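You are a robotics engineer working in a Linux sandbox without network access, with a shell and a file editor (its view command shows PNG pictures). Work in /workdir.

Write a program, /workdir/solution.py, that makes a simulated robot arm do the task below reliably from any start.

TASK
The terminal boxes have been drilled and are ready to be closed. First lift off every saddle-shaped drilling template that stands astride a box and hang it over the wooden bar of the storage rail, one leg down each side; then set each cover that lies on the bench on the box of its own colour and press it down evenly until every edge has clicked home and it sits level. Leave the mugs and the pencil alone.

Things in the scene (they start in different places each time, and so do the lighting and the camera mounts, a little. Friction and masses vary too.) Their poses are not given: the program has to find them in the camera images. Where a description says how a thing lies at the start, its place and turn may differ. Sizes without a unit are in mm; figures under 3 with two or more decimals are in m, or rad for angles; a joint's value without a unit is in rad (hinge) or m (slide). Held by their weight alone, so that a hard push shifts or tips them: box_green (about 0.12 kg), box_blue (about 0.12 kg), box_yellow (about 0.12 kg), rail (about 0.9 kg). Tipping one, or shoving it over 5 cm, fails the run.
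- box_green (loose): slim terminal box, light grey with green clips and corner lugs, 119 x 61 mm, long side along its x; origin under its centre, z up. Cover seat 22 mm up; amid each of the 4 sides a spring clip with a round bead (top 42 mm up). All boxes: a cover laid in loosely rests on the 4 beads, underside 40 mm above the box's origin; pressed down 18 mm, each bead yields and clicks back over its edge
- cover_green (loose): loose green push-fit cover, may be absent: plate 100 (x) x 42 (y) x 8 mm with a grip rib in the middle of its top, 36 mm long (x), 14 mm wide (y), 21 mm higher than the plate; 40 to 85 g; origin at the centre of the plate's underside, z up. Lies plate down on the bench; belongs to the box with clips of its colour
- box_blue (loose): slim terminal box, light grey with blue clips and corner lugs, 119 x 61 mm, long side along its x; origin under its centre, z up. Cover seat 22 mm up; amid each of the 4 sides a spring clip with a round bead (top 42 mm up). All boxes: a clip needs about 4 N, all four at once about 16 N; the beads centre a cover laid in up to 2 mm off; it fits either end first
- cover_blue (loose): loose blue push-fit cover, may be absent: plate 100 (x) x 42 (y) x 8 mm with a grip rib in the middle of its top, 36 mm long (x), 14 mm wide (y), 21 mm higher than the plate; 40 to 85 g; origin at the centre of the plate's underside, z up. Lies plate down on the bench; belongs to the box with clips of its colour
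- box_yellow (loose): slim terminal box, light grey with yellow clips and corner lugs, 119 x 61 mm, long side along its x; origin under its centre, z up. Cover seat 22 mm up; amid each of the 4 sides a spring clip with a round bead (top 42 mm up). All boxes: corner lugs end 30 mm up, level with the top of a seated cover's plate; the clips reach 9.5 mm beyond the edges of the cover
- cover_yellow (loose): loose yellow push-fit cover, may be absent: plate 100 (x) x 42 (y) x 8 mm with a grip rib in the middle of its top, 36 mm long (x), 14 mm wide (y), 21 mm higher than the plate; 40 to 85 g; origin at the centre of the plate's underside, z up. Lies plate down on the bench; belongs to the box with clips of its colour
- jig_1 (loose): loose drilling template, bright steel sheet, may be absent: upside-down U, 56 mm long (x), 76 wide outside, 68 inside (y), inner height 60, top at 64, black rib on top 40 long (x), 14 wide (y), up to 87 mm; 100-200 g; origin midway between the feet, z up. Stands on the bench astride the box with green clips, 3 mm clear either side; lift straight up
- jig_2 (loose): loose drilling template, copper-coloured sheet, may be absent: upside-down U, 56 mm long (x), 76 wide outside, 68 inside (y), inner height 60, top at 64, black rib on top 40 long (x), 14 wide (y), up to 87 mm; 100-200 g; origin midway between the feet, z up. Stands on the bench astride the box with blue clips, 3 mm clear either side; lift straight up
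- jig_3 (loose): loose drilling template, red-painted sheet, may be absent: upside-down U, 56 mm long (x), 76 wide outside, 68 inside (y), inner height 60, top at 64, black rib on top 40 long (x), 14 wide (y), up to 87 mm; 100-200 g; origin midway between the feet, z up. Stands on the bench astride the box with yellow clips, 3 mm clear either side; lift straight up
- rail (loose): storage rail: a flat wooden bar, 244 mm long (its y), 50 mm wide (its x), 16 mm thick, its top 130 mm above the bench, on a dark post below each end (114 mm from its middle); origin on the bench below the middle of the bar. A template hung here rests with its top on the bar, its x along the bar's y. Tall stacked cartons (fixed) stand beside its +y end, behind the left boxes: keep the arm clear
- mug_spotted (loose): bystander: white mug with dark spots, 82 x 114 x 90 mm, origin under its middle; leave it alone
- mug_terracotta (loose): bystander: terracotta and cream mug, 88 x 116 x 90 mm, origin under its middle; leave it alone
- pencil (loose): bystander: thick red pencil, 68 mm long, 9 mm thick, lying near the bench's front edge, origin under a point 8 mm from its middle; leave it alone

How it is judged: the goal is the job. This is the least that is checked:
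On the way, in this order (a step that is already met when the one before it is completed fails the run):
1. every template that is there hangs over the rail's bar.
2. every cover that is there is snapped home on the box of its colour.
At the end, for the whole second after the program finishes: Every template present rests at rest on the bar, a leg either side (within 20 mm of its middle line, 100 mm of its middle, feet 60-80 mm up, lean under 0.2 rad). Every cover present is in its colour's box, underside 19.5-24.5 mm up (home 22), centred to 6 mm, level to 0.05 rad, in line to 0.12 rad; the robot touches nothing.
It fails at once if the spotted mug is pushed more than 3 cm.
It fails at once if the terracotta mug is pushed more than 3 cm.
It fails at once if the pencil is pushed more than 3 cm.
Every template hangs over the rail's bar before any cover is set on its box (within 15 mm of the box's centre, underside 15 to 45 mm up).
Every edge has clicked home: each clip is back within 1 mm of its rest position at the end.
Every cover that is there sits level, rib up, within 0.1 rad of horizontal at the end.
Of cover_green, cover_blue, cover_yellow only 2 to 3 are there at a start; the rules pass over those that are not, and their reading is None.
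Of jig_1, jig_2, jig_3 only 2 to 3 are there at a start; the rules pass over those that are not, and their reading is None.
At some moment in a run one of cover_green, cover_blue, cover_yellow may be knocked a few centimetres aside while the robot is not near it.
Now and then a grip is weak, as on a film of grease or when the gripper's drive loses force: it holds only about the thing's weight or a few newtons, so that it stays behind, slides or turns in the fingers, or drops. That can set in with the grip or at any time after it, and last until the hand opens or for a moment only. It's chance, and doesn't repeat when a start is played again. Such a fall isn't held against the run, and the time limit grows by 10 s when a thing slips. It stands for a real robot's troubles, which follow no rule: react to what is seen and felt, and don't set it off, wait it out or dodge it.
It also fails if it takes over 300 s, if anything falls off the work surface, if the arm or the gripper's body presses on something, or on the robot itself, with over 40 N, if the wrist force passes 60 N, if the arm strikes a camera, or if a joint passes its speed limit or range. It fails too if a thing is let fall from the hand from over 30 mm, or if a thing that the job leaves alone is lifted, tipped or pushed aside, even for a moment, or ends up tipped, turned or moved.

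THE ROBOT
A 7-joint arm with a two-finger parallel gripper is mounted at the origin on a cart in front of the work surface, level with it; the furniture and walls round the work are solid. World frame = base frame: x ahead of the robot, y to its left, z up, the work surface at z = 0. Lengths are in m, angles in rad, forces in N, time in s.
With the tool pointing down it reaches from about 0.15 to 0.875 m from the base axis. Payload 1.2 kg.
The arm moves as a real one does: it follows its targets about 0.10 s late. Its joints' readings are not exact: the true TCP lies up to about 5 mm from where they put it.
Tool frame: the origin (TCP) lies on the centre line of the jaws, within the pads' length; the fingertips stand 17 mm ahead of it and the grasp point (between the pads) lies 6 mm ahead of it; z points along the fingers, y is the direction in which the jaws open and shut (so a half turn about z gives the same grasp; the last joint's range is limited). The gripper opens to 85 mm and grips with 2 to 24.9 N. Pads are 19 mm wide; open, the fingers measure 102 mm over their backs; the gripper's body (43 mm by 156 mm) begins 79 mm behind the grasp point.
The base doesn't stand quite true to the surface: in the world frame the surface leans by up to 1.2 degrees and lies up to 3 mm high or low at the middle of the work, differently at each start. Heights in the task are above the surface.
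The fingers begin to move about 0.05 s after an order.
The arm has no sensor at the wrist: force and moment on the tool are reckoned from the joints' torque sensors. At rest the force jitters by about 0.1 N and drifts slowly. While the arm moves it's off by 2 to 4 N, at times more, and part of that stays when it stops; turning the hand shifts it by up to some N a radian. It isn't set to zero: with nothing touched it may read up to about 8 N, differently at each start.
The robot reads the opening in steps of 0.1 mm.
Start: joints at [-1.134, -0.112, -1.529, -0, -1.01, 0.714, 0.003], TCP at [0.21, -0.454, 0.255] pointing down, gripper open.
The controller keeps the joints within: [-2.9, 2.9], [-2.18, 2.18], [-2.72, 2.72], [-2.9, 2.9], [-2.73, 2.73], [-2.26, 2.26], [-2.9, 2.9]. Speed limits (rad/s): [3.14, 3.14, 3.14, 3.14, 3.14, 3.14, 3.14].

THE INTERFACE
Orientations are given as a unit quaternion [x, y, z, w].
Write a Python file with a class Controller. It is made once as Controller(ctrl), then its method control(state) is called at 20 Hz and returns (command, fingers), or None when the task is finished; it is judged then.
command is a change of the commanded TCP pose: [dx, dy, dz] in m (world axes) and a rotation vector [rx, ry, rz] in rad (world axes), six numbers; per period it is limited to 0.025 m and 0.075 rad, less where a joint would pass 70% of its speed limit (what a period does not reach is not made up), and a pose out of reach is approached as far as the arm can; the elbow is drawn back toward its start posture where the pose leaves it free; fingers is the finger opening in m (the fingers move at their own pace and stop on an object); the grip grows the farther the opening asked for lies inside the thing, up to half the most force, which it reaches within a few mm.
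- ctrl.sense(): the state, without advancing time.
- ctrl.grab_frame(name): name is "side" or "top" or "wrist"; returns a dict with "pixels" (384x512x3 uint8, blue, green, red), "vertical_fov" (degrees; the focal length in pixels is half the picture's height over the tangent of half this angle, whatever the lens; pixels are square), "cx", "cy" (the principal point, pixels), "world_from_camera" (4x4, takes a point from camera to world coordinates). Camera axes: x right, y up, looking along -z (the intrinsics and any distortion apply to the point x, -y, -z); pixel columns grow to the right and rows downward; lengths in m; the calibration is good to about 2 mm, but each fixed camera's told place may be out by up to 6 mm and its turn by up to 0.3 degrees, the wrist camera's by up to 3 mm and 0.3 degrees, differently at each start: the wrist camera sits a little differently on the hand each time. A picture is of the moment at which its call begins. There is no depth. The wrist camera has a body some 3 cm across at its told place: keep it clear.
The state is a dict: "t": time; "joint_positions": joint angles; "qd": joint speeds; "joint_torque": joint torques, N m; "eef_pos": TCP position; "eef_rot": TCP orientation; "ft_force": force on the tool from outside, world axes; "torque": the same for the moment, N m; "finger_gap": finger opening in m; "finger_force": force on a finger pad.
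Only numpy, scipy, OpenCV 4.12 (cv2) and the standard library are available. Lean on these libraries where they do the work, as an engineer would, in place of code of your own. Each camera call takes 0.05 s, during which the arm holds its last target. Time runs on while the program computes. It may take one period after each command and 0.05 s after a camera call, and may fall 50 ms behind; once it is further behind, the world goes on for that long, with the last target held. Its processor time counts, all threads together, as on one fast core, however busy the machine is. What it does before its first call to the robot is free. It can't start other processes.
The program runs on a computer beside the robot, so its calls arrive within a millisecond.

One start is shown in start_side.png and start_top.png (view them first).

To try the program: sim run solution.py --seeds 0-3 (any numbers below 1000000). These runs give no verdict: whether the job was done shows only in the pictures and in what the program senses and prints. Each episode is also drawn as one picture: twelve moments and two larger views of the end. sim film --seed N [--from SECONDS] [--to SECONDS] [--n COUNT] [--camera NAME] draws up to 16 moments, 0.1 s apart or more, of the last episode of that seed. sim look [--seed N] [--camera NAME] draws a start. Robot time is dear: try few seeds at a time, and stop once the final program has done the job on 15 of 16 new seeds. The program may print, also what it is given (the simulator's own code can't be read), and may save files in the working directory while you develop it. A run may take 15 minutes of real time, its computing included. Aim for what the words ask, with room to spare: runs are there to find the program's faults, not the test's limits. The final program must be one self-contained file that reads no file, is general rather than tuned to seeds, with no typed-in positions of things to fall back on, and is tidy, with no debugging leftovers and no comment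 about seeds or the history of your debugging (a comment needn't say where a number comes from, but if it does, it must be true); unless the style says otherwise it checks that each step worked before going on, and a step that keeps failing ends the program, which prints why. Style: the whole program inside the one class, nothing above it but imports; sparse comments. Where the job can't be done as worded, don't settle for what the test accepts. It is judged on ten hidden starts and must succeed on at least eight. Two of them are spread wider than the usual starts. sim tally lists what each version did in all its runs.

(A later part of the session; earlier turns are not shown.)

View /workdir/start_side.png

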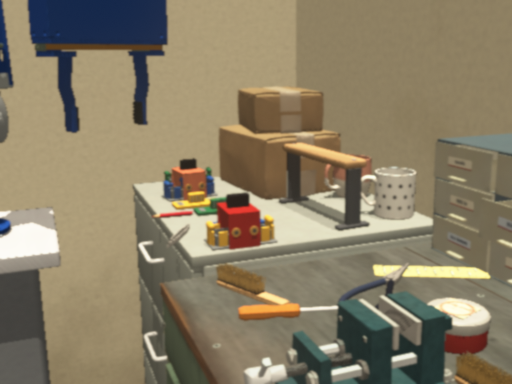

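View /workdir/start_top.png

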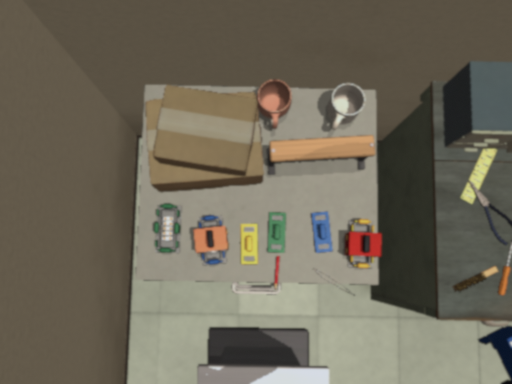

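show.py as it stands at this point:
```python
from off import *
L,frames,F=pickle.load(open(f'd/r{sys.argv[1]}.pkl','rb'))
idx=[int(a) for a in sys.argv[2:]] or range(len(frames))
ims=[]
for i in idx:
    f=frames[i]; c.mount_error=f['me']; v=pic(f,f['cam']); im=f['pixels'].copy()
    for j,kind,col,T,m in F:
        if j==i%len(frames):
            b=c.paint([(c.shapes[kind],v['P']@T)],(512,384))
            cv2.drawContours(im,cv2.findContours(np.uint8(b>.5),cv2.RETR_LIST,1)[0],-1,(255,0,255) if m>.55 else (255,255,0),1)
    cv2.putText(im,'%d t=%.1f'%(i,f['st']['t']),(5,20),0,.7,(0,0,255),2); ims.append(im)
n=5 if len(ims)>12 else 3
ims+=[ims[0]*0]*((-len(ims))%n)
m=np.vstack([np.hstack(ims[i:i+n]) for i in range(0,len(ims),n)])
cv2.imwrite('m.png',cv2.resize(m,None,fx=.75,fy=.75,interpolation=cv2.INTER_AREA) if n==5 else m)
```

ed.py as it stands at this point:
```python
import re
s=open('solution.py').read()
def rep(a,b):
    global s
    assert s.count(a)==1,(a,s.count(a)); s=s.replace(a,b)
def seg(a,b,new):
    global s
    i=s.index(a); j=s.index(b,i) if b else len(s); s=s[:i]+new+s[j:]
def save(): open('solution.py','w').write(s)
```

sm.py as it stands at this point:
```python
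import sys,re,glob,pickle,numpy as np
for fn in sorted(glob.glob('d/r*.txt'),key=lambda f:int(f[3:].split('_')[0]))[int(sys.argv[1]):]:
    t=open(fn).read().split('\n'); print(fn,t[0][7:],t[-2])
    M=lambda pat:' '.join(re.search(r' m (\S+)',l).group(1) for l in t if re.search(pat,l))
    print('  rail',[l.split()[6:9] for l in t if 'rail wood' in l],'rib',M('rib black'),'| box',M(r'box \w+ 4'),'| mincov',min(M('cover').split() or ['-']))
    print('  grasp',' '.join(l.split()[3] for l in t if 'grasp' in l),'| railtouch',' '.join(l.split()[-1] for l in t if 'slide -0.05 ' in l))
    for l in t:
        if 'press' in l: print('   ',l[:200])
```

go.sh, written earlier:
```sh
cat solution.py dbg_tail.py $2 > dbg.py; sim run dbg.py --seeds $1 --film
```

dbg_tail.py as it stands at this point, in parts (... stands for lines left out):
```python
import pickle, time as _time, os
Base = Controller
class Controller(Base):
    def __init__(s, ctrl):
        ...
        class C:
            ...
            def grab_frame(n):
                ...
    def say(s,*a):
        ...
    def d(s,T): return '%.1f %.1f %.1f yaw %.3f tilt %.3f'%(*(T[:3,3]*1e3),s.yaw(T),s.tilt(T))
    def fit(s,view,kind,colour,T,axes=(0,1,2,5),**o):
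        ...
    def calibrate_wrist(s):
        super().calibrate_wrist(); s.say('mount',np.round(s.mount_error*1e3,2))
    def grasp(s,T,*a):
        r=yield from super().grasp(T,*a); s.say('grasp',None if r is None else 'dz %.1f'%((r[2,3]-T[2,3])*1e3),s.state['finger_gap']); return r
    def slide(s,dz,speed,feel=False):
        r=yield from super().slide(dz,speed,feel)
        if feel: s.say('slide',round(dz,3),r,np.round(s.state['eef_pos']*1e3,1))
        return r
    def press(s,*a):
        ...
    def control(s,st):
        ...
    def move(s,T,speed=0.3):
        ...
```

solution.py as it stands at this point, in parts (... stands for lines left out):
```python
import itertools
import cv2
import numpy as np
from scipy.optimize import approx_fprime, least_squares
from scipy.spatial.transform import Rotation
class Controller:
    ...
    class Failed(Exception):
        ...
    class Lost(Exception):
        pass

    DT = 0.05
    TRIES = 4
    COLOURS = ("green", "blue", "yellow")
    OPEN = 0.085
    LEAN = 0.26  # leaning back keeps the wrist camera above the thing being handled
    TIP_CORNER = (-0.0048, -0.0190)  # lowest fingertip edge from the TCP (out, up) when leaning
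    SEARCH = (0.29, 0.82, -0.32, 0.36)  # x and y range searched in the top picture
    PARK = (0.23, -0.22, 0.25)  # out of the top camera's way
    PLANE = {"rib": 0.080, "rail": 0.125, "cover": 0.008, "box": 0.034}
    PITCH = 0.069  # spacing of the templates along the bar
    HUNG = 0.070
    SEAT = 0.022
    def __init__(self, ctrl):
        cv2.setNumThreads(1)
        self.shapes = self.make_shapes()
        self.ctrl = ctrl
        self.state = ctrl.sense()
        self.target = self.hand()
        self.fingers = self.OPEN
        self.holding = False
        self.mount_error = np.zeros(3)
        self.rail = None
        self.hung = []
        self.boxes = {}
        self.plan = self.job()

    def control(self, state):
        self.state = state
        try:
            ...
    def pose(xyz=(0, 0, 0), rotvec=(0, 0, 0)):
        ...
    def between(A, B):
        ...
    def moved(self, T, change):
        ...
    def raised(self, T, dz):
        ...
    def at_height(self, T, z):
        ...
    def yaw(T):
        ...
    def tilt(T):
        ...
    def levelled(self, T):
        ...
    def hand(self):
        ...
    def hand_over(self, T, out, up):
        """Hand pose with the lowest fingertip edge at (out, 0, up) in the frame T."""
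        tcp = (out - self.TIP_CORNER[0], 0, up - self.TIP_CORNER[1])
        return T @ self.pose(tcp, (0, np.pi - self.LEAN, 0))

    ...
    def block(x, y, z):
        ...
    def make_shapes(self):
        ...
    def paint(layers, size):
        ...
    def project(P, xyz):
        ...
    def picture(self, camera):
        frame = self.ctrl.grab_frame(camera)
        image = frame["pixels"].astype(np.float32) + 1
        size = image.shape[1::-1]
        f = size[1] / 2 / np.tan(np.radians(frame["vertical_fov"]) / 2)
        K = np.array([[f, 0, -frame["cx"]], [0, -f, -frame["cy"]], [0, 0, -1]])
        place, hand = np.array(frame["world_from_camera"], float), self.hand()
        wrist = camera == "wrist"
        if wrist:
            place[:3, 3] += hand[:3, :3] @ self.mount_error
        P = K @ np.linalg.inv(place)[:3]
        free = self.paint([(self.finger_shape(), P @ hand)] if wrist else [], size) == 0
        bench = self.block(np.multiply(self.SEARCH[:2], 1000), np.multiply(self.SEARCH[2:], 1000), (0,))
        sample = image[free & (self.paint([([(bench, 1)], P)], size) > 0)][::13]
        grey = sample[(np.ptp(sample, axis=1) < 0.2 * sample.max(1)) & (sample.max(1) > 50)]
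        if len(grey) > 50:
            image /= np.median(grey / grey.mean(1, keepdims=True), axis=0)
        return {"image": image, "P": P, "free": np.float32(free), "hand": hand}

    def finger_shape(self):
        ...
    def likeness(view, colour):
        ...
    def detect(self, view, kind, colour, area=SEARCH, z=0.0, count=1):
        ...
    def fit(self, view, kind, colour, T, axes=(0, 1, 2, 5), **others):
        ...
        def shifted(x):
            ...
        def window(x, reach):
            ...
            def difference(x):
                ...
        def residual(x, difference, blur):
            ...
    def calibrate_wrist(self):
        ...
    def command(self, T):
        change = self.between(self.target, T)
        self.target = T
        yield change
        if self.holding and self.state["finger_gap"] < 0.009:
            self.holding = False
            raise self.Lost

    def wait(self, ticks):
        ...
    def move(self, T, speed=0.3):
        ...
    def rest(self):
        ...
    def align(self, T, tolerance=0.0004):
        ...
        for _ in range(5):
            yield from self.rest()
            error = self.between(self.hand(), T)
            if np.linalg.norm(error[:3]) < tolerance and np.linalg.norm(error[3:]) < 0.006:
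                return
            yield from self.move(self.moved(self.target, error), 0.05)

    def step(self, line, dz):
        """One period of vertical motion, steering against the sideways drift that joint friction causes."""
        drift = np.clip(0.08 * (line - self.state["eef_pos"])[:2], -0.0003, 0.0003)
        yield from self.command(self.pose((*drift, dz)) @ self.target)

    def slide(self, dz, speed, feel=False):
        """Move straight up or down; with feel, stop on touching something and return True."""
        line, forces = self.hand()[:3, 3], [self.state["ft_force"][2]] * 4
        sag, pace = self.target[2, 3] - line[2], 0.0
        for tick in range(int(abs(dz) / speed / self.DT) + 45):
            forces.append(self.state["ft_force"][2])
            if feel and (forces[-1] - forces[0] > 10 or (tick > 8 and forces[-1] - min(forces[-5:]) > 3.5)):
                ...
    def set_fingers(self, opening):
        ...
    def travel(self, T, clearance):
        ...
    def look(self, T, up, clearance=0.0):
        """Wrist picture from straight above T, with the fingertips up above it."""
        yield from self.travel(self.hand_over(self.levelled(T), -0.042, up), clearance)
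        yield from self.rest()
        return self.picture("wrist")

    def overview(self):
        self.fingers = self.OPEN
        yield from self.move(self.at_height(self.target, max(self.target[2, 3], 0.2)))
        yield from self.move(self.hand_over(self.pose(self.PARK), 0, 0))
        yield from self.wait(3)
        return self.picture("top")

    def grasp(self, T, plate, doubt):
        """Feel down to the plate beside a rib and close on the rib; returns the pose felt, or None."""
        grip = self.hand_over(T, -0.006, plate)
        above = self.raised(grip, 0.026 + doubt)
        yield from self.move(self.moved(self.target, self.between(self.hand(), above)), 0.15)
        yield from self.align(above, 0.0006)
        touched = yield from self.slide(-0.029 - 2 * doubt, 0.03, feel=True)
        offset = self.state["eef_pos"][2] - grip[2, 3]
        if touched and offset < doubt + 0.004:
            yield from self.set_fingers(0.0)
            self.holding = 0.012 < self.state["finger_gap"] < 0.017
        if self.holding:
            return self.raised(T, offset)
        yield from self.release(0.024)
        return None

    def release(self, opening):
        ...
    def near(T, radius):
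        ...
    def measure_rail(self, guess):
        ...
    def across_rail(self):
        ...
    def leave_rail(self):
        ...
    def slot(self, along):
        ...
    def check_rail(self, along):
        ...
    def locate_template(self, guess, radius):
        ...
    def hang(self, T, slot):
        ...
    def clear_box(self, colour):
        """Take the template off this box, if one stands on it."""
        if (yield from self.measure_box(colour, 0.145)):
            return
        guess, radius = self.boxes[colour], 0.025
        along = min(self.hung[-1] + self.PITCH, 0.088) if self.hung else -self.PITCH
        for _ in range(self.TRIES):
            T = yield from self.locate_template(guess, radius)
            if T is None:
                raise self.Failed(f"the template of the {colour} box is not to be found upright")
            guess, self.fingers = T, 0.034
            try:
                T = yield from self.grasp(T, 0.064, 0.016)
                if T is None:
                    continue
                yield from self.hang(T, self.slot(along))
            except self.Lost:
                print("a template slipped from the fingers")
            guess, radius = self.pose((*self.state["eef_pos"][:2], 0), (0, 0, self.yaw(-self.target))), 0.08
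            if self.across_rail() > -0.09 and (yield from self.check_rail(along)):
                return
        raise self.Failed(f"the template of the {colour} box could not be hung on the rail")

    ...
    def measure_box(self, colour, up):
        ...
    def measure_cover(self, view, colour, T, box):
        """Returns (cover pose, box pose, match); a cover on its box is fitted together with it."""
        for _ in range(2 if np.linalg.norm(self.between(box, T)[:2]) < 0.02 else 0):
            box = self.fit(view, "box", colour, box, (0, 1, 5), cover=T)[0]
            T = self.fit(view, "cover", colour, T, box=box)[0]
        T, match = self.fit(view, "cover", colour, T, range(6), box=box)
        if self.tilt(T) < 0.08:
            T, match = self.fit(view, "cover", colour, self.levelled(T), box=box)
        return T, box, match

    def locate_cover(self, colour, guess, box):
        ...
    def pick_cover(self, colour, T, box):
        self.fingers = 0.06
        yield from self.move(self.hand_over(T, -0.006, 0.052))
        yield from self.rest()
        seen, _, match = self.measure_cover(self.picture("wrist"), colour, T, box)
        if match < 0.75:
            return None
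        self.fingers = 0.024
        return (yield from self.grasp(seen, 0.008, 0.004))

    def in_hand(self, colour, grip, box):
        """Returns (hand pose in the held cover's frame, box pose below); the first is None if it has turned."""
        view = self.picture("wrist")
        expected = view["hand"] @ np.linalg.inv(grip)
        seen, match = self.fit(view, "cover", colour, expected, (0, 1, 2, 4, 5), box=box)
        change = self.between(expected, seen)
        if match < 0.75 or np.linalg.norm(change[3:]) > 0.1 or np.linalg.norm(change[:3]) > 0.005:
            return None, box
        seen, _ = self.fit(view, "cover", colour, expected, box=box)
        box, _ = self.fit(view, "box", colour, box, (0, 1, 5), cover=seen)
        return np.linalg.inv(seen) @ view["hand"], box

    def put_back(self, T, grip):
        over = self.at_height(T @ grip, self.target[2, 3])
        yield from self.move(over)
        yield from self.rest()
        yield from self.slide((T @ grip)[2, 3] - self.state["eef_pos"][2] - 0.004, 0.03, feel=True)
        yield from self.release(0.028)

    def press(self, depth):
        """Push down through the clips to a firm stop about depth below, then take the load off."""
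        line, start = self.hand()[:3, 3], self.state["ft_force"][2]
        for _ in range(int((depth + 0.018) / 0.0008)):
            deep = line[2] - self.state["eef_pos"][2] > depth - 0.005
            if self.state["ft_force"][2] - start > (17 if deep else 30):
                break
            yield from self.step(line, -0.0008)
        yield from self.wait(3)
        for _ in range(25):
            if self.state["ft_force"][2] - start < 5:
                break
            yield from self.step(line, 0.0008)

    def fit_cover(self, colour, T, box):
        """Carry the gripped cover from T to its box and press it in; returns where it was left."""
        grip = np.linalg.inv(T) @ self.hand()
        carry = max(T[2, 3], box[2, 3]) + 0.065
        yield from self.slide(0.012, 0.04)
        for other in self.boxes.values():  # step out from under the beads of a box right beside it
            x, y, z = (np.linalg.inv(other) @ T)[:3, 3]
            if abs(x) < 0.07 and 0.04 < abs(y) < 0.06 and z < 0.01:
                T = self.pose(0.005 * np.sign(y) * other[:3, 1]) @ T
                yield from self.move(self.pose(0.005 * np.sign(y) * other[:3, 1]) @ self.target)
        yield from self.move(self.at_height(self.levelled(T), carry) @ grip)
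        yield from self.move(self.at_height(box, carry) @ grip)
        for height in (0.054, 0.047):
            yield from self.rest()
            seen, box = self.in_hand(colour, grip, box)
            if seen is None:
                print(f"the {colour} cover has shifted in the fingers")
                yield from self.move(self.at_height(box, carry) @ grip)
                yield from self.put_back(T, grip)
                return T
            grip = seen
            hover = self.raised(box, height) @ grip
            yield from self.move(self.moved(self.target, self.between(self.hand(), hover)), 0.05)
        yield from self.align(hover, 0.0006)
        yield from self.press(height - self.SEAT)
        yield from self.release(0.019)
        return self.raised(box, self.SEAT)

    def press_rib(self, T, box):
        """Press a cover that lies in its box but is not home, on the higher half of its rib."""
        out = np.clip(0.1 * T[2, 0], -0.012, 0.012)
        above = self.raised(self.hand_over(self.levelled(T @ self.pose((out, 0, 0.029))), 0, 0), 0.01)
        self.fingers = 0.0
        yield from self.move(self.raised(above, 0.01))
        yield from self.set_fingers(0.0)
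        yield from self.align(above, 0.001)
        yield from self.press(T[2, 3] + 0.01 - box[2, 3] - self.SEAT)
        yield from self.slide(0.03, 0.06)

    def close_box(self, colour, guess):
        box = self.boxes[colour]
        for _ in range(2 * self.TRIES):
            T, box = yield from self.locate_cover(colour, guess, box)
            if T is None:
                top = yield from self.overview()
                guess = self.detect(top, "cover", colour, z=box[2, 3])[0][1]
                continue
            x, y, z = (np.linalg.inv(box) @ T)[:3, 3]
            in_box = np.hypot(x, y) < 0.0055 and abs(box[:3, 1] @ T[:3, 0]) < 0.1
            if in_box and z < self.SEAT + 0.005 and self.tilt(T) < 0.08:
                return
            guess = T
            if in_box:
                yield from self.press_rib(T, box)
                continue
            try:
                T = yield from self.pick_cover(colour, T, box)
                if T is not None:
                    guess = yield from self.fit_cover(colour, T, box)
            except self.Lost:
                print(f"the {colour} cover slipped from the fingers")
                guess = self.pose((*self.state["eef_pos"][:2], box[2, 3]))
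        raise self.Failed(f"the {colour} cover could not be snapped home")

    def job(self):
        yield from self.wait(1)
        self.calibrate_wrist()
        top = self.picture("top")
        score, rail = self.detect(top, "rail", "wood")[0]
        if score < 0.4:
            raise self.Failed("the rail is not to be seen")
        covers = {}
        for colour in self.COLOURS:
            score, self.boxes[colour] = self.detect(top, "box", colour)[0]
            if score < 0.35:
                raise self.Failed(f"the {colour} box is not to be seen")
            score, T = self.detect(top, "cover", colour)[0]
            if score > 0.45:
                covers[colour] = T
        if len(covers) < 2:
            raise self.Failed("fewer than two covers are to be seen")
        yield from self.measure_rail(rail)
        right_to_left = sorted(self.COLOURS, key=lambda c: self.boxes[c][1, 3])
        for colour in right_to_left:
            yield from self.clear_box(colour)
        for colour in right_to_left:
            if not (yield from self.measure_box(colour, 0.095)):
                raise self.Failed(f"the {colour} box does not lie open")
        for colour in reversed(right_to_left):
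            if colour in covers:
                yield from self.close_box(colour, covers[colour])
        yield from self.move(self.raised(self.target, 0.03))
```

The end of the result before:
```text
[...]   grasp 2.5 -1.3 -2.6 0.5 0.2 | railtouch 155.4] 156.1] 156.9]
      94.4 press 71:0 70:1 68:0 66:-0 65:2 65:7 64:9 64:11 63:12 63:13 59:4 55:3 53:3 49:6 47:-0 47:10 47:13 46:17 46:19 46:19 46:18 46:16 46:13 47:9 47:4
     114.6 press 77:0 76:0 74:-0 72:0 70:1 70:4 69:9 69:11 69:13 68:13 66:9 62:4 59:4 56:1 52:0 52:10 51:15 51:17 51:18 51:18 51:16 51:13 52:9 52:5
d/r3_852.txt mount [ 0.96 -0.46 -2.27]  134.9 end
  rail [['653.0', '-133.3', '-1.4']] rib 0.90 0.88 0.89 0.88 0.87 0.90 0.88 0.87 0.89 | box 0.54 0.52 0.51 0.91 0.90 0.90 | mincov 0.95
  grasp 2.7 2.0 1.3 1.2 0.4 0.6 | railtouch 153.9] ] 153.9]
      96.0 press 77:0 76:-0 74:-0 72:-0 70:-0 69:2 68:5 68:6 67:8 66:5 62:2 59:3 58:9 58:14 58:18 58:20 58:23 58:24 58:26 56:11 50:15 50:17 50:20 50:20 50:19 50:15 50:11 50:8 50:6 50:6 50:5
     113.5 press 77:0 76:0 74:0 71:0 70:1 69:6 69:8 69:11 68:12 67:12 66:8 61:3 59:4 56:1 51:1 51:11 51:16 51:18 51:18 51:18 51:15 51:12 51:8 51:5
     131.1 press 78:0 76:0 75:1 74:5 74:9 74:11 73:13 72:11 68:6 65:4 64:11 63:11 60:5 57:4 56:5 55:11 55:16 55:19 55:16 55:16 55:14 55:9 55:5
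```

```bash
cd /workdir; awk '$1>80' d/r1_1705.txt | cut -c1-130; python3 -c "
import pickle
L,fr,F=pickle.load(open('d/r1_1705.pkl','rb'));print(len(fr))
for n in ('0_1381','3_852'):
  L,fr,F=pickle.load(open(f'd/r{n}.pkl','rb'));print([(round(l['t'],1),round(l['finger_force'],1)) for l in L if l['hold'] and l['finger_force']<10][::6])"; python3 show.py 1_1705 $(seq 13 47) 2>&1 | tail -1
```

View /workdir/m.png

```text
  83.5 fit 16 cover yellow 6 565.4 -95.7 -5.4 yaw -0.052 tilt 0.083 m 0.93 d [-0.6  0.3 -5.4]
  85.1 fit 17 cover yellow 6 558.5 -98.1 -16.1 yaw -0.135 tilt 0.776 m 0.64 d [ -6.9  -2.3 -10.7]
  86.8 fit 18 cover yellow 6 565.4 -95.4 -5.4 yaw -0.051 tilt 0.060 m 0.93 d [-0.   0.3  0. ]
  86.8 fit 18 cover yellow 4 565.4 -95.4 -5.6 yaw -0.052 tilt 0.000 m 0.93 d [ 0.1  0.1 -0.2]
  88.0 fit 19 cover yellow 6 563.6 -95.9 -9.7 yaw -0.052 tilt 0.454 m 0.81 d [-1.8 -0.5 -4.1]
  90.6 slide -0.037 True [574.6 -89.1  43. ]
  92.1 grasp None 0.024045
  93.9 fit 20 cover yellow 6 565.5 -95.7 -4.7 yaw -0.056 tilt 0.040 m 0.97 d [ 0.1 -0.3  0.9]
  93.9 fit 20 cover yellow 4 565.5 -95.5 -4.6 yaw -0.056 tilt 0.000 m 0.97 d [0.  0.2 0.1]
  94.9 fit 21 cover yellow 6 564.6 -95.4 -8.1 yaw -0.051 tilt 0.180 m 0.89 d [-1.   0.1 -3.5]
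  99.4 slide -0.037 True [566.9 -91.8  24.1]
  99.7 grasp dz 5.5 0.015225
 103.6 fit 22 cover yellow 5 446.4 271.9 65.6 yaw -0.018 tilt 0.143 m 0.98 d [ 1.5  0.4 -1.4]
 108.7 slide -0.074 True [566.9 -94.6  26.6]
 111.9 fit 23 cover yellow 6 565.8 -97.0 -5.3 yaw -0.032 tilt 0.079 m 0.97 d [ 1.2  0.4 -2.7]
 111.9 fit 23 cover yellow 4 565.8 -96.6 -5.3 yaw -0.032 tilt 0.000 m 0.96 d [ 0.   0.4 -0. ]
 113.1 fit 24 cover yellow 6 564.6 -96.3 -9.3 yaw -0.038 tilt 0.144 m 0.89 d [-1.2  0.3 -4. ]
 117.7 slide -0.037 True [566.8 -95.   22.4]
 118.0 grasp dz 4.8 0.014070000000000001
 121.9 fit 25 cover yellow 5 446.5 271.5 65.9 yaw -0.018 tilt 0.146 m 0.98 d [1.6 0.1 0.8]
 127.2 slide -0.073 True [566.7 -98.7  22.8]
 131.0 fit 26 cover yellow 6 564.9 -92.7 -4.8 yaw -0.047 tilt 0.019 m 0.97 d [ 0.3 -0.4 -0.3]
 131.0 fit 26 cover yellow 4 564.9 -92.6 -4.8 yaw -0.047 tilt 0.000 m 0.97 d [ 0.   0.1 -0. ]
 132.0 fit 27 cover yellow 6 564.4 -92.2 -5.9 yaw -0.049 tilt 0.061 m 0.92 d [-0.5  0.4 -1.1]
 132.0 fit 27 cover yellow 4 564.5 -92.2 -4.8 yaw -0.048 tilt 0.000 m 0.93 d [ 0.1 -0.   1.1]
 134.1 slide -0.037 True [564.  -92.3  22.9]
 134.5 grasp dz 0.7 0.013965
 138.4 fit 28 cover yellow 5 445.5 271.4 65.7 yaw -0.018 tilt 0.024 m 0.98 d [ 0.5 -0.2  0.2]
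 138.4 fit 28 cover yellow 4 445.4 271.3 65.4 yaw -0.017 tilt 0.011 m 0.98 d [ 0.4 -0.2 -0.1]
 138.4 fit 28 box yellow 3 444.0 277.1 -7.0 yaw -0.010 tilt 0.000 m 0.96 d [0.2 0.7 0. ]
 139.4 fit 29 cover yellow 5 443.3 279.0 47.7 yaw -0.007 tilt 0.018 m 0.98 d [ 0.2 -0.2  0.3]
 139.4 fit 29 cover yellow 4 443.2 279.1 47.4 yaw -0.008 tilt 0.001 m 0.98 d [ 0.1 -0.1  0.1]
 139.4 fit 29 box yellow 3 443.8 277.0 -7.0 yaw -0.016 tilt 0.000 m 0.96 d [-0.2 -0.1 -0. ]
 144.9 press 68:0 67:-0 65:-0 63:0 61:1 60:5 59:9 59:10 59:13 58:13 56:9 52:3 49:4 47:3 43:-1 42:5 42:13 42:16 42:19 42:18 42:17 4
 147.8 fit 30 box yellow 3 443.1 276.2 -7.0 yaw -0.003 tilt 0.000 m 0.92 d [-0.7 -0.2  0. ]
 147.8 fit 30 cover yellow 4 443.4 276.6 15.1 yaw -0.009 tilt 0.000 m 0.97 d [-0.4 -0.5  0.1]
 147.8 fit 30 box yellow 3 443.0 276.1 -7.0 yaw -0.004 tilt 0.000 m 0.93 d [-0.  -0.1  0. ]
 147.8 fit 30 cover yellow 4 443.4 276.5 15.3 yaw -0.010 tilt 0.000 m 0.97 d [-0.  -0.1  0.2]
 147.8 fit 30 cover yellow 6 443.4 276.5 15.2 yaw -0.010 tilt 0.001 m 0.97 d [ 0.  0. -0.]
 147.8 fit 30 cover yellow 4 443.4 276.5 15.1 yaw -0.010 tilt 0.000 m 0.97 d [ 0.   0.  -0.1]
 150.1 fit 31 cover green 6 469.5 -31.8 -6.1 yaw -0.005 tilt 0.056 m 0.95 d [-0.5  0.2 -6.1]
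 150.1 fit 31 cover green 4 469.5 -31.6 -6.5 yaw -0.007 tilt 0.000 m 0.95 d [ 0.   0.2 -0.4]
 151.2 fit 32 cover green 6 469.0 -31.0 -6.4 yaw -0.005 tilt 0.010 m 0.95 d [-0.5  0.6  0.1]
 151.2 fit 32 cover green 4 469.0 -31.0 -6.4 yaw -0.005 tilt 0.000 m 0.95 d [0. 0. 0.]
 153.3 slide -0.037 True [468.8 -31.1  21.8]
 153.7 grasp dz 1.1 0.013965
 157.2 fit 33 cover green 5 472.8 174.4 64.8 yaw -0.135 tilt 0.010 m 0.97 d [ 0.2 -0.   0.3]
 157.2 fit 33 cover green 4 472.9 174.4 64.9 yaw -0.134 tilt 0.012 m 0.97 d [ 0.2 -0.   0.3]
 157.2 fit 33 box green 3 472.4 178.4 -6.5 yaw -0.129 tilt 0.000 m 0.96 d [0.1 0.7 0. ]
 158.2 fit 34 cover green 5 472.5 178.7 47.9 yaw -0.129 tilt 0.005 m 0.97 d [ 0.1 -0.1  0.2]
 158.2 fit 34 cover green 4 472.5 178.7 47.8 yaw -0.130 tilt 0.000 m 0.98 d [ 0.  -0.1  0.1]
 158.2 fit 34 box green 3 472.3 178.4 -6.5 yaw -0.134 tilt 0.000 m 0.96 d [-0.1 -0.   0. ]
 161.7 press 67:0 66:0 66:0 65:1 63:1 61:4 61:8 60:11 60:12 59:13 58:12 55:3 51:4 49:5 45:-1 43:3 43:15 42:18 42:19 42:18 43:14 43
 164.6 fit 35 box green 3 469.9 176.8 -6.5 yaw -0.130 tilt 0.000 m 0.88 d [-2.4 -0.9 -0. ]
 164.6 fit 35 cover green 4 471.2 177.9 15.6 yaw -0.137 tilt 0.000 m 0.96 d [-1.1 -0.5  0.2]
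 164.6 fit 35 box green 3 469.7 176.8 -6.5 yaw -0.128 tilt 0.000 m 0.94 d [-0.2  0.   0. ]
 164.6 fit 35 cover green 4 471.2 177.9 15.6 yaw -0.137 tilt 0.000 m 0.96 d [-0.  0. -0.]
 164.6 fit 35 cover green 6 471.2 177.9 15.6 yaw -0.137 tilt 0.000 m 0.96 d [0. 0. 0.]
 164.6 fit 35 cover green 4 471.2 177.9 15.6 yaw -0.137 tilt 0.000 m 0.96 d [0. 0. 0.]
 166.3 fit 36 cover blue 6 487.3 63.5 -5.9 yaw 0.183 tilt 0.049 m 0.97 d [-0.7 -0.5 -5.9]
 166.3 fit 36 cover blue 4 487.4 63.3 -6.1 yaw 0.182 tilt 0.000 m 0.98 d [ 0.1 -0.2 -0.2]
 167.6 fit 37 cover blue 6 487.0 63.8 -6.2 yaw 0.182 tilt 0.010 m 0.98 d [-0.4  0.5 -0.1]
 167.6 fit 37 cover blue 4 487.0 63.8 -5.9 yaw 0.181 tilt 0.000 m 0.98 d [0.  0.  0.2]
 169.7 slide -0.037 True [487.4  63.8  21.3]
 170.1 grasp dz 0.2 0.013965
 173.2 fit 38 cover blue 5 499.2 -220.3 67.2 yaw -0.106 tilt 0.023 m 0.98 d [0.9 0.  1. ]
 173.2 fit 38 cover blue 4 499.1 -220.2 66.9 yaw -0.111 tilt 0.011 m 0.98 d [0.9 0.2 0.7]
 173.2 fit 38 box blue 3 499.1 -216.0 -3.5 yaw -0.104 tilt 0.000 m 0.94 d [0.3 0.7 0. ]
 174.2 fit 39 cover blue 5 500.3 -215.8 51.4 yaw -0.100 tilt 0.021 m 0.98 d [ 0.1 -0.3  0.6]
 174.2 fit 39 cover blue 4 500.2 -215.8 51.0 yaw -0.102 tilt 0.002 m 0.98 d [ 0.  -0.2  0.1]
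 174.2 fit 39 box blue 3 499.1 -216.0 -3.5 yaw -0.107 tilt 0.000 m 0.94 d [-0.1 -0.   0. ]
 179.4 press 71:0 70:-0 69:-0 69:0 67:0 65:0 64:5 63:7 63:10 63:12 62:12 60:7 56:5 54:6 54:12 54:16 53:20 53:23 53:26 53:27 53:28 
 182.6 fit 40 box blue 3 487.2 -211.9 -3.5 yaw -0.121 tilt 0.000 m 0.76 d [-11.6   4.8   0. ]
 182.6 fit 40 cover blue 4 492.3 -212.7 22.7 yaw -0.122 tilt 0.000 m 0.92 d [-0.8 -0.7  4.2]
 182.6 fit 40 box blue 3 487.1 -212.0 -3.5 yaw -0.126 tilt 0.000 m 0.80 d [-0.1 -0.1  0. ]
 182.6 fit 40 cover blue 4 492.4 -212.7 22.6 yaw -0.124 tilt 0.000 m 0.92 d [ 0.  0. -0.]
 182.6 fit 40 cover blue 6 492.6 -212.9 29.0 yaw -0.128 tilt 0.207 m 0.96 d [ 0.3 -0.1  6.4]
 183.8 fit 41 box blue 3 487.1 -211.8 -3.5 yaw -0.130 tilt 0.000 m 0.84 d [-0.   0.2  0. ]
 183.8 fit 41 cover blue 4 492.6 -212.5 29.4 yaw -0.131 tilt 0.207 m 0.97 d [-0.1  0.4  0.4]
 183.8 fit 41 box blue 3 487.1 -211.7 -3.5 yaw -0.130 tilt 0.000 m 0.84 d [-0.  0.  0.]
 183.8 fit 41 cover blue 4 492.6 -212.5 29.4 yaw -0.131 tilt 0.207 m 0.97 d [0. 0. 0.]
 183.8 fit 41 cover blue 6 492.6 -212.5 29.4 yaw -0.131 tilt 0.207 m 0.97 d [0. 0. 0.]
 189.2 slide -0.037 True [ 487.  -210.6   54.1]
 189.5 grasp dz -1.4 0.013965
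 191.8 fit 42 cover blue 5 487.6 -216.4 102.0 yaw -0.090 tilt 0.087 m 0.90 d [1.1 0.2 4.2]
 191.8 fit 42 cover blue 4 487.0 -216.4 99.4 yaw -0.093 tilt 0.011 m 0.91 d [0.5 0.2 1.7]
 191.8 fit 42 box blue 3 485.0 -208.2 -3.5 yaw -0.033 tilt 0.000 m 0.77 d [-2.1  3.8  0. ]
 193.8 fit 43 cover blue 5 486.1 -205.0 51.9 yaw -0.074 tilt 0.055 m 0.92 d [0.4 1.7 1.4]
 193.8 fit 43 cover blue 4 485.6 -204.9 50.3 yaw -0.075 tilt 0.001 m 0.93 d [ 0.   1.9 -0.2]
 193.8 fit 43 box blue 3 480.1 -205.8 -3.5 yaw -0.043 tilt 0.000 m 0.73 d [-4.9  2.3  0. ]
 200.7 press 70:0 69:0 69:0 68:0 66:1 65:5 64:8 62:6 59:6 56:6 54:6 54:13 54:17 54:19 54:21 54:24 53:26 53:28 53:29 53:29 53:32 53
 203.2 fit 44 box blue 3 476.7 -206.5 -3.5 yaw -0.141 tilt 0.000 m 0.40 d [-10.4   5.5   0. ]
 203.2 fit 44 cover blue 4 471.9 -206.1 31.7 yaw -0.046 tilt 0.000 m 0.84 d [ 1.9 -0.3 13.2]
 203.2 fit 44 box blue 3 471.3 -206.3 -3.5 yaw -0.039 tilt 0.000 m 0.83 d [-5.4  0.2  0. ]
 203.2 fit 44 cover blue 4 470.7 -206.4 23.0 yaw -0.038 tilt 0.000 m 0.94 d [-1.2 -0.2 -8.6]
 203.2 fit 44 cover blue 6 471.5 -206.4 28.3 yaw -0.039 tilt 0.196 m 0.97 d [ 0.7 -0.   5.2]
 208.6 press 88:0 87:0 85:1 84:-0 82:-0 80:-0 79:-0 77:-0 77:5 76:4 73:1 71:1 68:1 67:1 66:5 66:8 66:10 66:14 66:17 66:19 66:19 66
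 211.3 fit 45 box blue 3 470.0 -205.8 -3.5 yaw -0.034 tilt 0.000 m 0.87 d [-1.3  0.5  0. ]
 211.3 fit 45 cover blue 4 468.6 -204.9 19.6 yaw -0.029 tilt 0.000 m 0.96 d [ 1.2 -0.5 -8.7]
 211.3 fit 45 box blue 3 469.9 -205.8 -3.5 yaw -0.036 tilt 0.000 m 0.90 d [-0.1  0.   0. ]
 211.3 fit 45 cover blue 4 468.6 -204.9 19.5 yaw -0.029 tilt 0.000 m 0.96 d [-0.   0.  -0.1]
 211.3 fit 45 cover blue 6 468.6 -204.9 19.7 yaw -0.029 tilt 0.045 m 0.96 d [0.  0.  0.2]
 211.3 fit 45 cover blue 4 468.6 -204.9 19.5 yaw -0.029 tilt 0.000 m 0.96 d [-0.  -0.  -0.2]
 212.0 end
48
[(104.4, 7.3)]
[(126.6, 6.4)]
```

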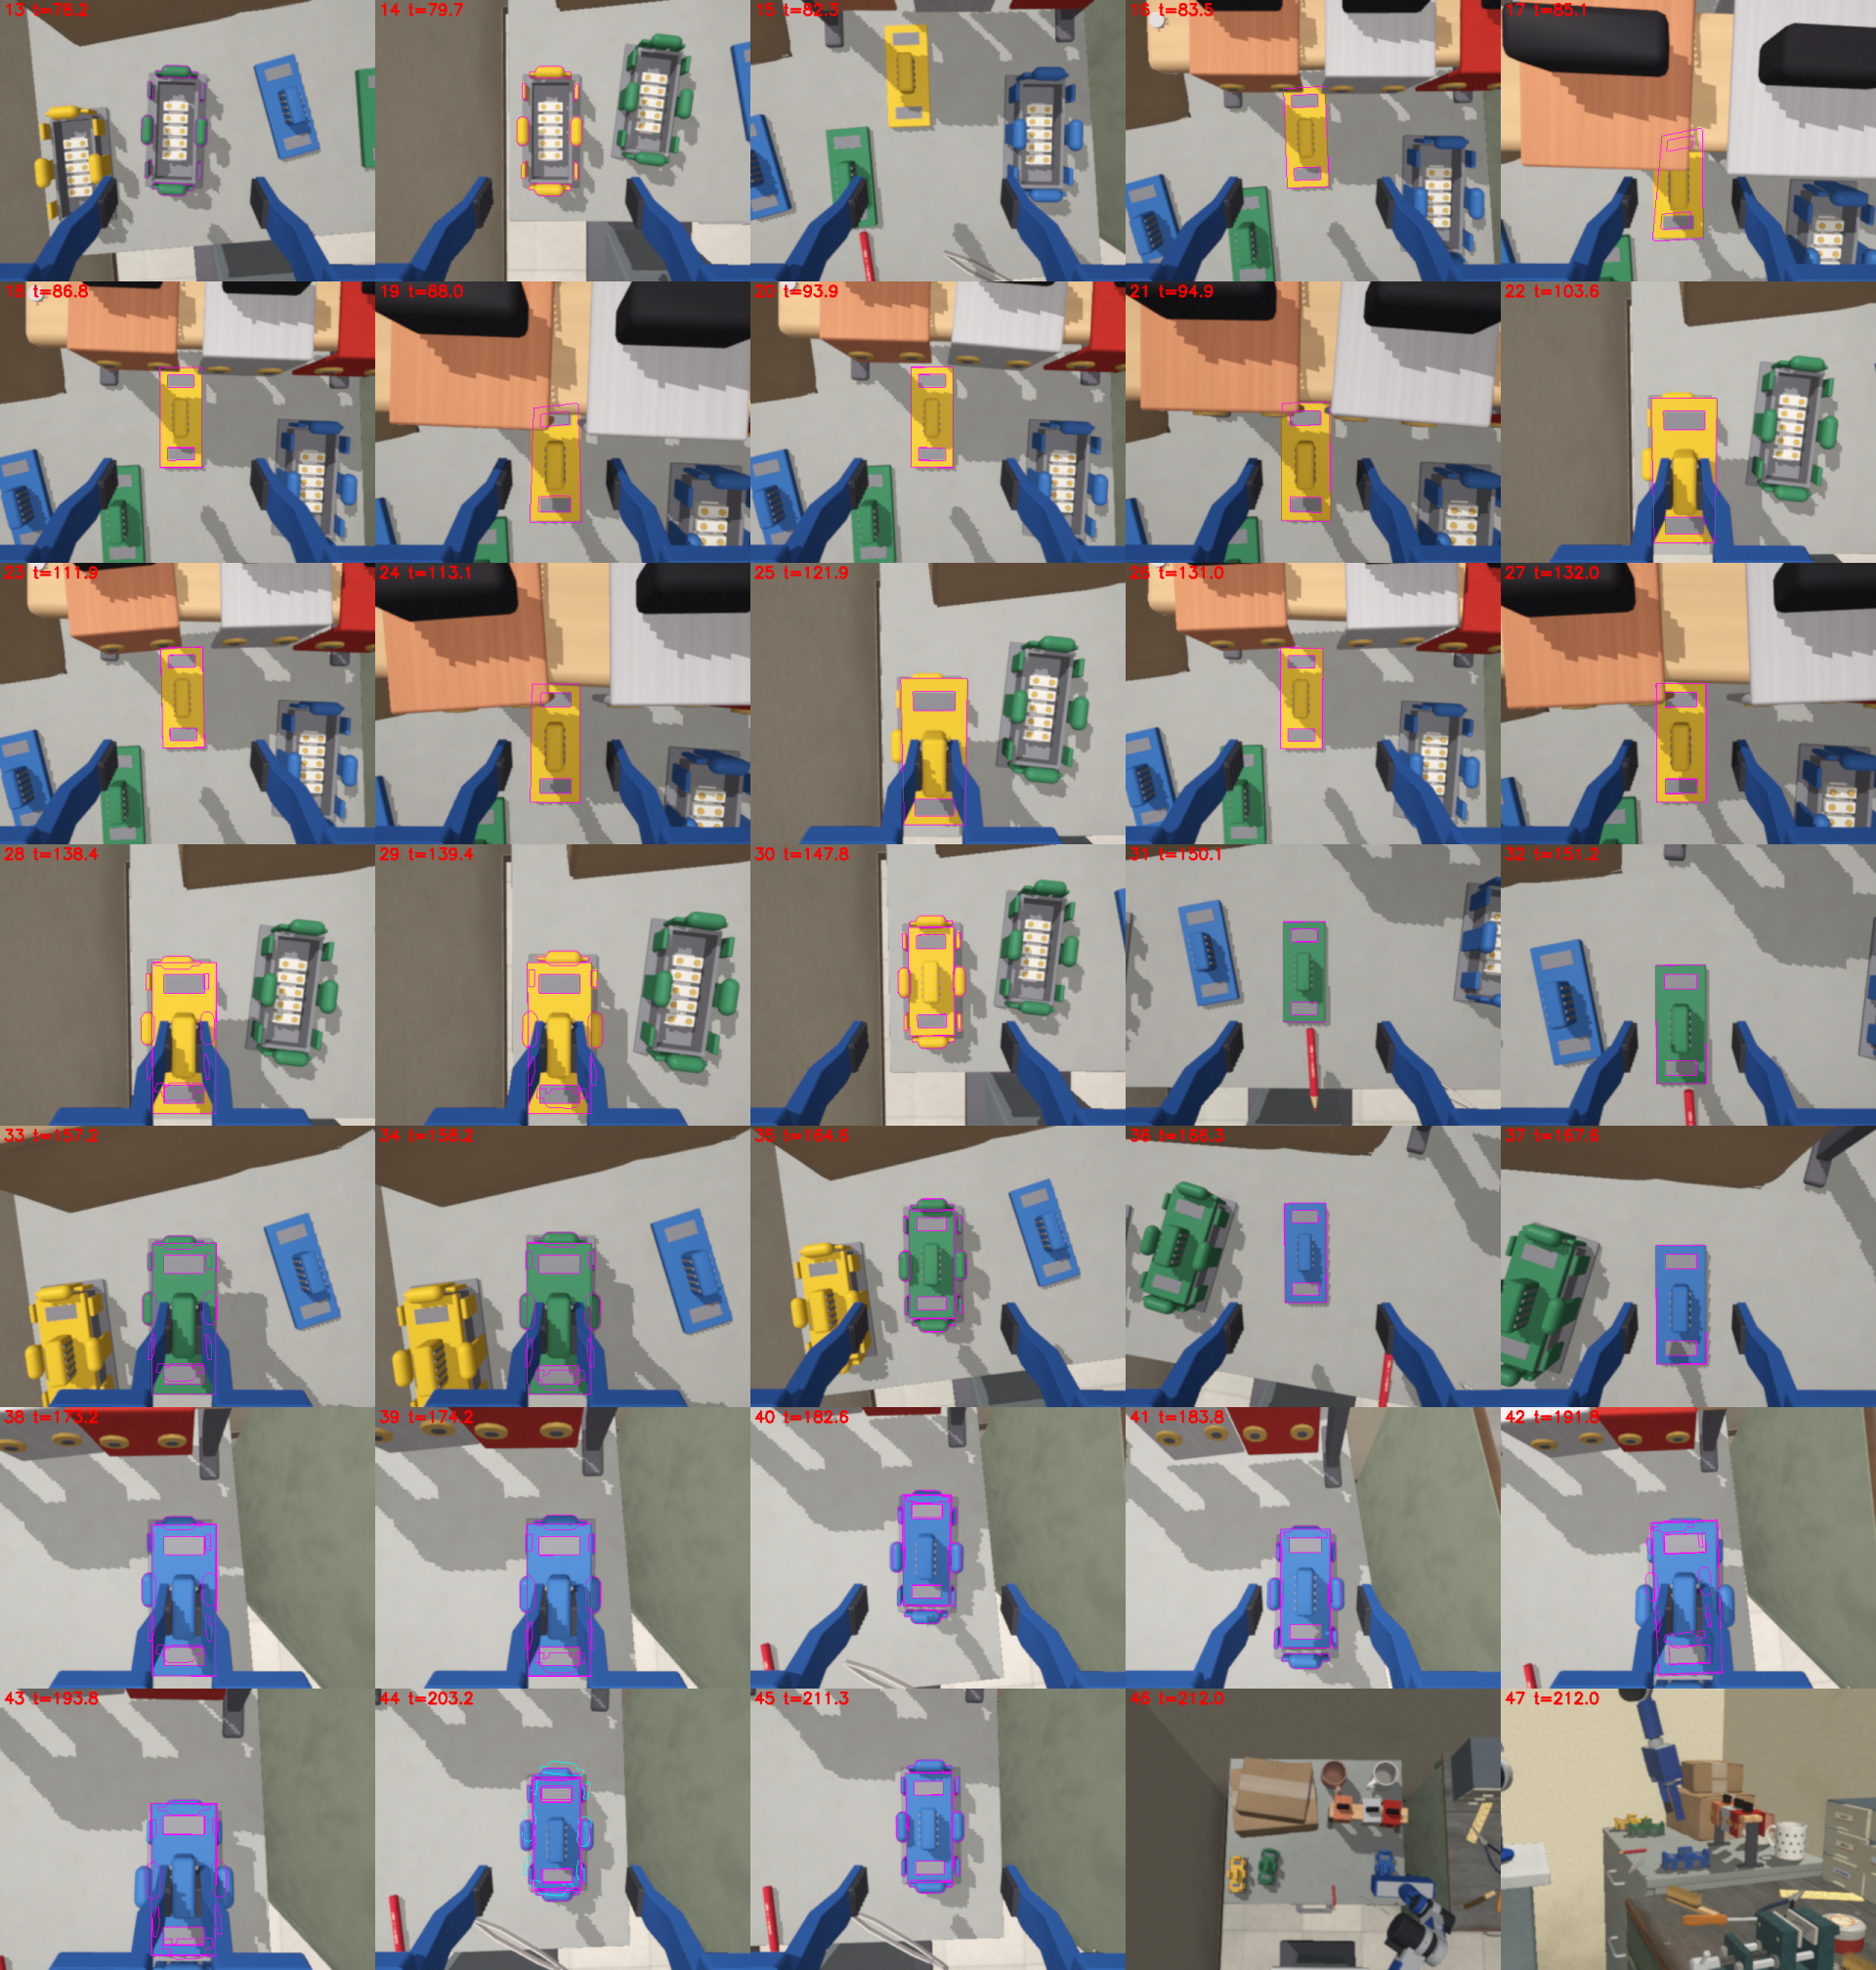

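```bash
cd /workdir; cat > e5.py <<'E'
from ed import *
seg("    LEAN = 0.26","    SEARCH",'''    TEMPLATE_LEAN, COVER_LEAN = 0.26, 0.42  # leaning back keeps the wrist camera off the cartons and the rail
    GRIP_OUT = -0.003  # place of the lowest fingertip edge along a rib
''')
rep("        self.boxes = {}\n","        self.boxes = {}\n        self.overhang = []\n        self.lean = self.TEMPLATE_LEAN\n        self.heights = [self.target[2, 3]] * 3\n        self.slack = self.yielded = 0.0\n")
rep("""        tcp = (out - self.TIP_CORNER[0], 0, up - self.TIP_CORNER[1])
        return T @ self.pose(tcp, (0, np.pi - self.LEAN, 0))""","""        return T @ self.pose((out, 0, up), (0, np.pi - self.lean, 0)) @ self.pose((-0.0095, 0, -0.017))""")
rep("""        free = self.paint([(self.finger_shape(), P @ hand)] if wrist else [], size) == 0
""","""        hiding = [(self.finger_shape(), P @ hand)] if wrist else []
        if self.overhang:
            hiding.append((self.overhang, P @ self.rail))
        free = self.paint(hiding, size) == 0
""")
rep("""        yield change
""","""        self.heights = self.heights[1:] + [T[2, 3]]
        yield change
        slack = self.state["eef_pos"][2] - self.heights[0]
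        self.slack, self.yielded = slack, slack - self.slack
""")
seg("    def step(","    def slide(",'''    def step(self, line, dz):
        """One period of vertical motion. An elbow that lags or yields also swings the hand radially: offset that."""
        drift = np.clip(0.06 * (line - self.state["eef_pos"])[:2], -0.0003, 0.0003)
        drift -= 0.5 * self.yielded * line[:2] / np.linalg.norm(line[:2])
        yield from self.command(self.pose((*drift, dz)) @ self.target)

''')
rep("self.hand_over(self.levelled(T), -0.042, up)","self.hand_over(self.levelled(T), -ahead, up)")
rep("""        yield from self.travel(self.hand_over(""","""        ahead = 0.089 * np.cos(self.lean) - 0.151 * np.sin(self.lean)
        yield from self.travel(self.hand_over(""")
rep("grip = self.hand_over(T, -0.006, plate)","grip = self.hand_over(T, out, plate)")
rep("def grasp(self, T, plate, doubt)","def grasp(self, T, out, plate, doubt)")
rep("self.grasp(T, 0.064, 0.016)","self.grasp(T, -0.006, 0.064, 0.016)")
rep("self.grasp(seen, 0.008, 0.004)","self.grasp(seen, -0.002, 0.008, 0.004)")
rep("    GRIP_OUT = -0.003  # place of the lowest fingertip edge along a rib\n","")
rep("self.hand_over(T, -0.006, 0.052)","self.hand_over(T, -0.002, 0.052)")
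rep("        if self.tilt(T) < 0.08:\n            T, match","        if self.tilt(T) < 0.12:\n            T, match")
seg("    def in_hand","    def job(",'''    def in_hand(self, colour, grip, box):
        """Returns (hand pose in the held cover's frame, box pose below); the first is None if it has slid."""
        view = self.picture("wrist")
        expected = view["hand"] @ np.linalg.inv(grip)
        seen, match = self.fit(view, "cover", colour, expected, (0, 1, 2, 4, 5), box=box)
        shift, turn = np.linalg.norm(self.between(expected, seen).reshape(2, 3), axis=1)
        if match < 0.75 or turn > 0.25 or shift > 0.007:
            return None, box
        if turn < 0.05:
            seen, _ = self.fit(view, "cover", colour, expected, box=box)
        box, _ = self.fit(view, "box", colour, box, (0, 1, 5), cover=seen)
        return np.linalg.inv(seen) @ view["hand"], box

    def put_back(self, T, grip):
        yield from self.move(self.at_height(T @ grip, self.target[2, 3]))
        yield from self.rest()
        yield from self.slide((T @ grip)[2, 3] - self.state["eef_pos"][2] - 0.004, 0.03, feel=True)
        yield from self.release(0.024)

    def press(self, depth, drag=np.zeros(3)):
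        """Push down through the clips to a firm stop about depth below, then take the load off."""
        line, start = self.hand()[:3, 3], self.state["ft_force"][2]
        for _ in range(int((depth + 0.018) / 0.0008)):
            load = self.state["ft_force"][2] - start
            if load > (17 if line[2] - self.state["eef_pos"][2] > depth - 0.005 else 25):
                break
            if load > 5 and drag.any():
                yield from self.move(self.pose(drag) @ self.target, 0.015)
                line, drag = line + drag, 0 * drag
            yield from self.step(line, -0.0008)
        for _ in range(3):
            yield from self.step(line, 0)
        for _ in range(25):
            if self.state["ft_force"][2] - start < 5:
                break
            yield from self.step(line, 0.0008)

    def lift_cover(self, T, grip, height):
        """Lift the gripped cover clear of what is beside and above it; returns the free spot below it."""
        yield from self.slide(0.012, 0.04)
        spot = self.levelled(T)
        for other in self.boxes.values():
            x, y, z = (np.linalg.inv(other) @ T)[:3, 3]
            if abs(x) < 0.07 and 0.04 < abs(y) < 0.06 and z < 0.01:
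                spot = self.pose(0.005 * np.sign(y) * other[:3, 1]) @ spot
                yield from self.move(self.raised(spot, 0.012) @ grip)
        under_rail = 0.105 + (np.linalg.inv(self.rail) @ spot)[1, 3]
        if under_rail > 0:
            yield from self.move(self.raised(spot, 0.038) @ grip)
            spot = self.pose(-under_rail * self.rail[:3, 1]) @ spot
            yield from self.move(self.raised(spot, 0.038) @ grip)
        yield from self.move(self.at_height(spot, height) @ grip)
        return spot

    def fit_cover(self, colour, T, box):
        """Carry the gripped cover from T to its box; returns (where it was left, whether it was pressed)."""
        grip = np.linalg.inv(T) @ self.hand()
        carry = max(T[2, 3], box[2, 3]) + 0.065
        spot = yield from self.lift_cover(T, grip, carry)
        yield from self.move(self.at_height(box, carry) @ grip)
        for height in (0.054, 0.047):
            yield from self.rest()
            seen, box = self.in_hand(colour, grip, box)
            if seen is None:
                print(f"the {colour} cover has slid in the fingers")
                yield from self.move(self.at_height(box, carry + 0.01) @ grip)
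                yield from self.put_back(spot, grip)
                return spot, False
            grip = seen
            hover = self.raised(box, height) @ grip
            yield from self.move(self.moved(self.target, self.between(self.hand(), hover)), 0.05)
        yield from self.align(hover, 0.0006)
        yield from self.press(height - self.SEAT)
        yield from self.release(0.019)
        return self.raised(box, self.SEAT), True

    def press_rib(self, T, box):
        """Press a half-clicked cover on the higher end of its rib, drawing it to the middle of the box."""
        out = np.clip(0.1 * T[2, 0], -0.012, 0.012)
        above = self.hand_over(self.levelled(T @ self.pose((out, 0, 0.029))), 0, 0.01)
        off = (box[:3, 3] - T[:3, 3]) * (1, 1, 0)
        self.fingers = 0.0
        yield from self.move(self.raised(above, 0.01))
        yield from self.align(above, 0.001)
        yield from self.press(T[2, 3] + 0.01 - box[2, 3] - self.SEAT, off * (np.linalg.norm(off) > 0.002))
        yield from self.slide(0.03, 0.06)

    def close_box(self, colour, guess):
        box, pressed = self.boxes[colour], False
        for _ in range(2 * self.TRIES):
            T, box = yield from self.locate_cover(colour, guess, box)
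            if T is None:
                top = yield from self.overview()
                guess = self.detect(top, "cover", colour, z=box[2, 3])[0][1]
                continue
            guess = T
            x, y, z = (np.linalg.inv(box) @ T)[:3, 3]
            off, askew = np.hypot(x, y), abs(box[:3, 1] @ T[:3, 0])
            if off < 0.005 and askew < 0.1 and z < self.SEAT + 0.004 and self.tilt(T) < 0.1:
                return
            if pressed and off < 0.012 and z < 0.038:  # held by clips: lifting it would lift the box
                print(f"the {colour} cover is not home yet")
                yield from self.press_rib(T, box)
                continue
            try:
                T = yield from self.pick_cover(colour, T, box)
                if T is not None:
                    guess, pressed = yield from self.fit_cover(colour, T, box)
            except self.Lost:
                print(f"the {colour} cover slipped from the fingers")
                guess = self.pose((*self.state["eef_pos"][:2], box[2, 3]))
        raise self.Failed(f"the {colour} cover could not be snapped home")

''')
rep("""        for colour in right_to_left:
            if not""","""        self.lean = self.COVER_LEAN
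        self.overhang = [(self.block((-125, 125), (-50, 50), (60, 140)), 1)]
        for colour in right_to_left:
            if not""")
save()
E
python3 e5.py; sed -i 's/def grasp(s,T,\*a)/def grasp(s,T,*a)/' dbg_tail.py
cat > inj_weak.py <<'E'
    def press(s,*a):
        if s.holding: s.fingers=s.state['finger_gap']-0.0001
        n=len(s.L); r=yield from Base.press(s,*a)
        s.say('press',' '.join('%.0f:%.0f'%(l['eef_pos'][2]*1e3,l['ft_force'][2]-s.L[n]['ft_force'][2]) for l in s.L[n::2]), 'ff', s.L[n+6]['finger_force']); return r
E
sh go.sh 11; sh go.sh 5 inj_weak.py; python3 sm.py 4
```

```text
seed 11: ran (148.37 s, 2.17 s of it while the program computed)
  peaks (forces smoothed over 0.04 s; joint_speed as a share of its limit): {'wrist_N': 29.35, 'joint_speed': 0.55}
  printed:
    the yellow cover is not home yet
    done after 147 s
    log 4_1838 minforce 4.8
seed 11 drawn, picture: /workdir/pics/film_11_11.png
1 run
seed 5: ran (114.39 s, 1.39 s of it while the program computed)
  peaks (forces smoothed over 0.04 s; joint_speed as a share of its limit): {'wrist_N': 20.71, 'joint_speed': 0.54}
  printed:
    done after 113 s
    log 5_1623 minforce 3.2
seed 5 drawn, picture: /workdir/pics/film_12_5.png
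1 run
d/r4_1838.txt mount [-2.19  0.39 -1.35]  146.9 end
  rail [['628.4', '-140.0', '-4.1']] rib 0.85 0.85 0.83 0.85 0.86 0.84 0.85 0.86 0.87 | box 0.50 0.53 0.53 0.88 0.94 0.92 | mincov 0.93
  grasp -3.6 -6.4 -7.4 1.7 1.3 0.4 | railtouch 149.5] 149.7] 150.2]
      98.3 press 68:0 67:0 65:-0 63:-0 61:1 60:3 60:6 60:8 60:9 59:12 59:14 58:11 51:-0 50:17 50:17 50:17 50:16 49:20 49:24 49:23 49:23 49:27 49:26 49:22 49:21 49:21 49:20 49:17 49:14 49:10 50:8 50:4
     106.5 press 83:0 82:0 80:-0 79:-0 77:0 76:-0 75:4 75:8 75:8 74:9 75:8 75:7 74:10 74:12 74:14 74:16 74:18 74:20 74:22 74:23 74:23 74:25 74:25 65:3
     125.5 press 68:0 66:0 64:1 63:1 61:2 61:5 61:8 60:12 60:13 59:12 57:7 53:4 51:5 48:4 43:6 43:14 43:16 43:15 43:15 43:19 43:19 43:16 43:10 43:9 43:9 43:6 43:5
     143.4 press 71:0 70:0 67:-1 66:-0 64:1 64:3 64:6 63:9 63:12 63:12 61:9 58:2 54:2 52:3 46:8 46:12 46:14 46:14 46:13 46:17 46:19 46:19 46:15 46:11 46:9 46:9 46:6 46:6
d/r5_1623.txt mount [ 2.37  0.19 -1.64]  113.0 end
  rail [['668.9', '-137.8', '-7.4']] rib 0.83 0.88 0.90 0.86 0.91 0.91 0.86 0.90 0.87 | box 0.54 0.54 0.54 0.92 0.93 0.93 | mincov 0.95
  grasp -6.1 -0.5 1.2 0.8 0.5 | railtouch 148.5] 147.7] 146.3]
      91.2 press 73:0 72:-0 72:0 71:0 69:-0 67:0 67:4 67:7 66:10 66:10 64:8 62:5 58:3 57:12 55:11 52:4 50:4 49:11 48:15 48:14 48:18 48:19 48:17 48:12 48:7 48:7 48:8 48:7 49:5 ff 7.879438442735136
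     109.1 press 69:0 68:1 66:0 64:0 62:0 61:3 61:6 61:9 60:10 59:9 57:5 55:3 51:7 49:6 46:3 44:3 43:8 43:9 43:10 43:15 43:17 42:19 43:17 43:14 43:9 43:7 43:5 ff 8.552426434662266
```

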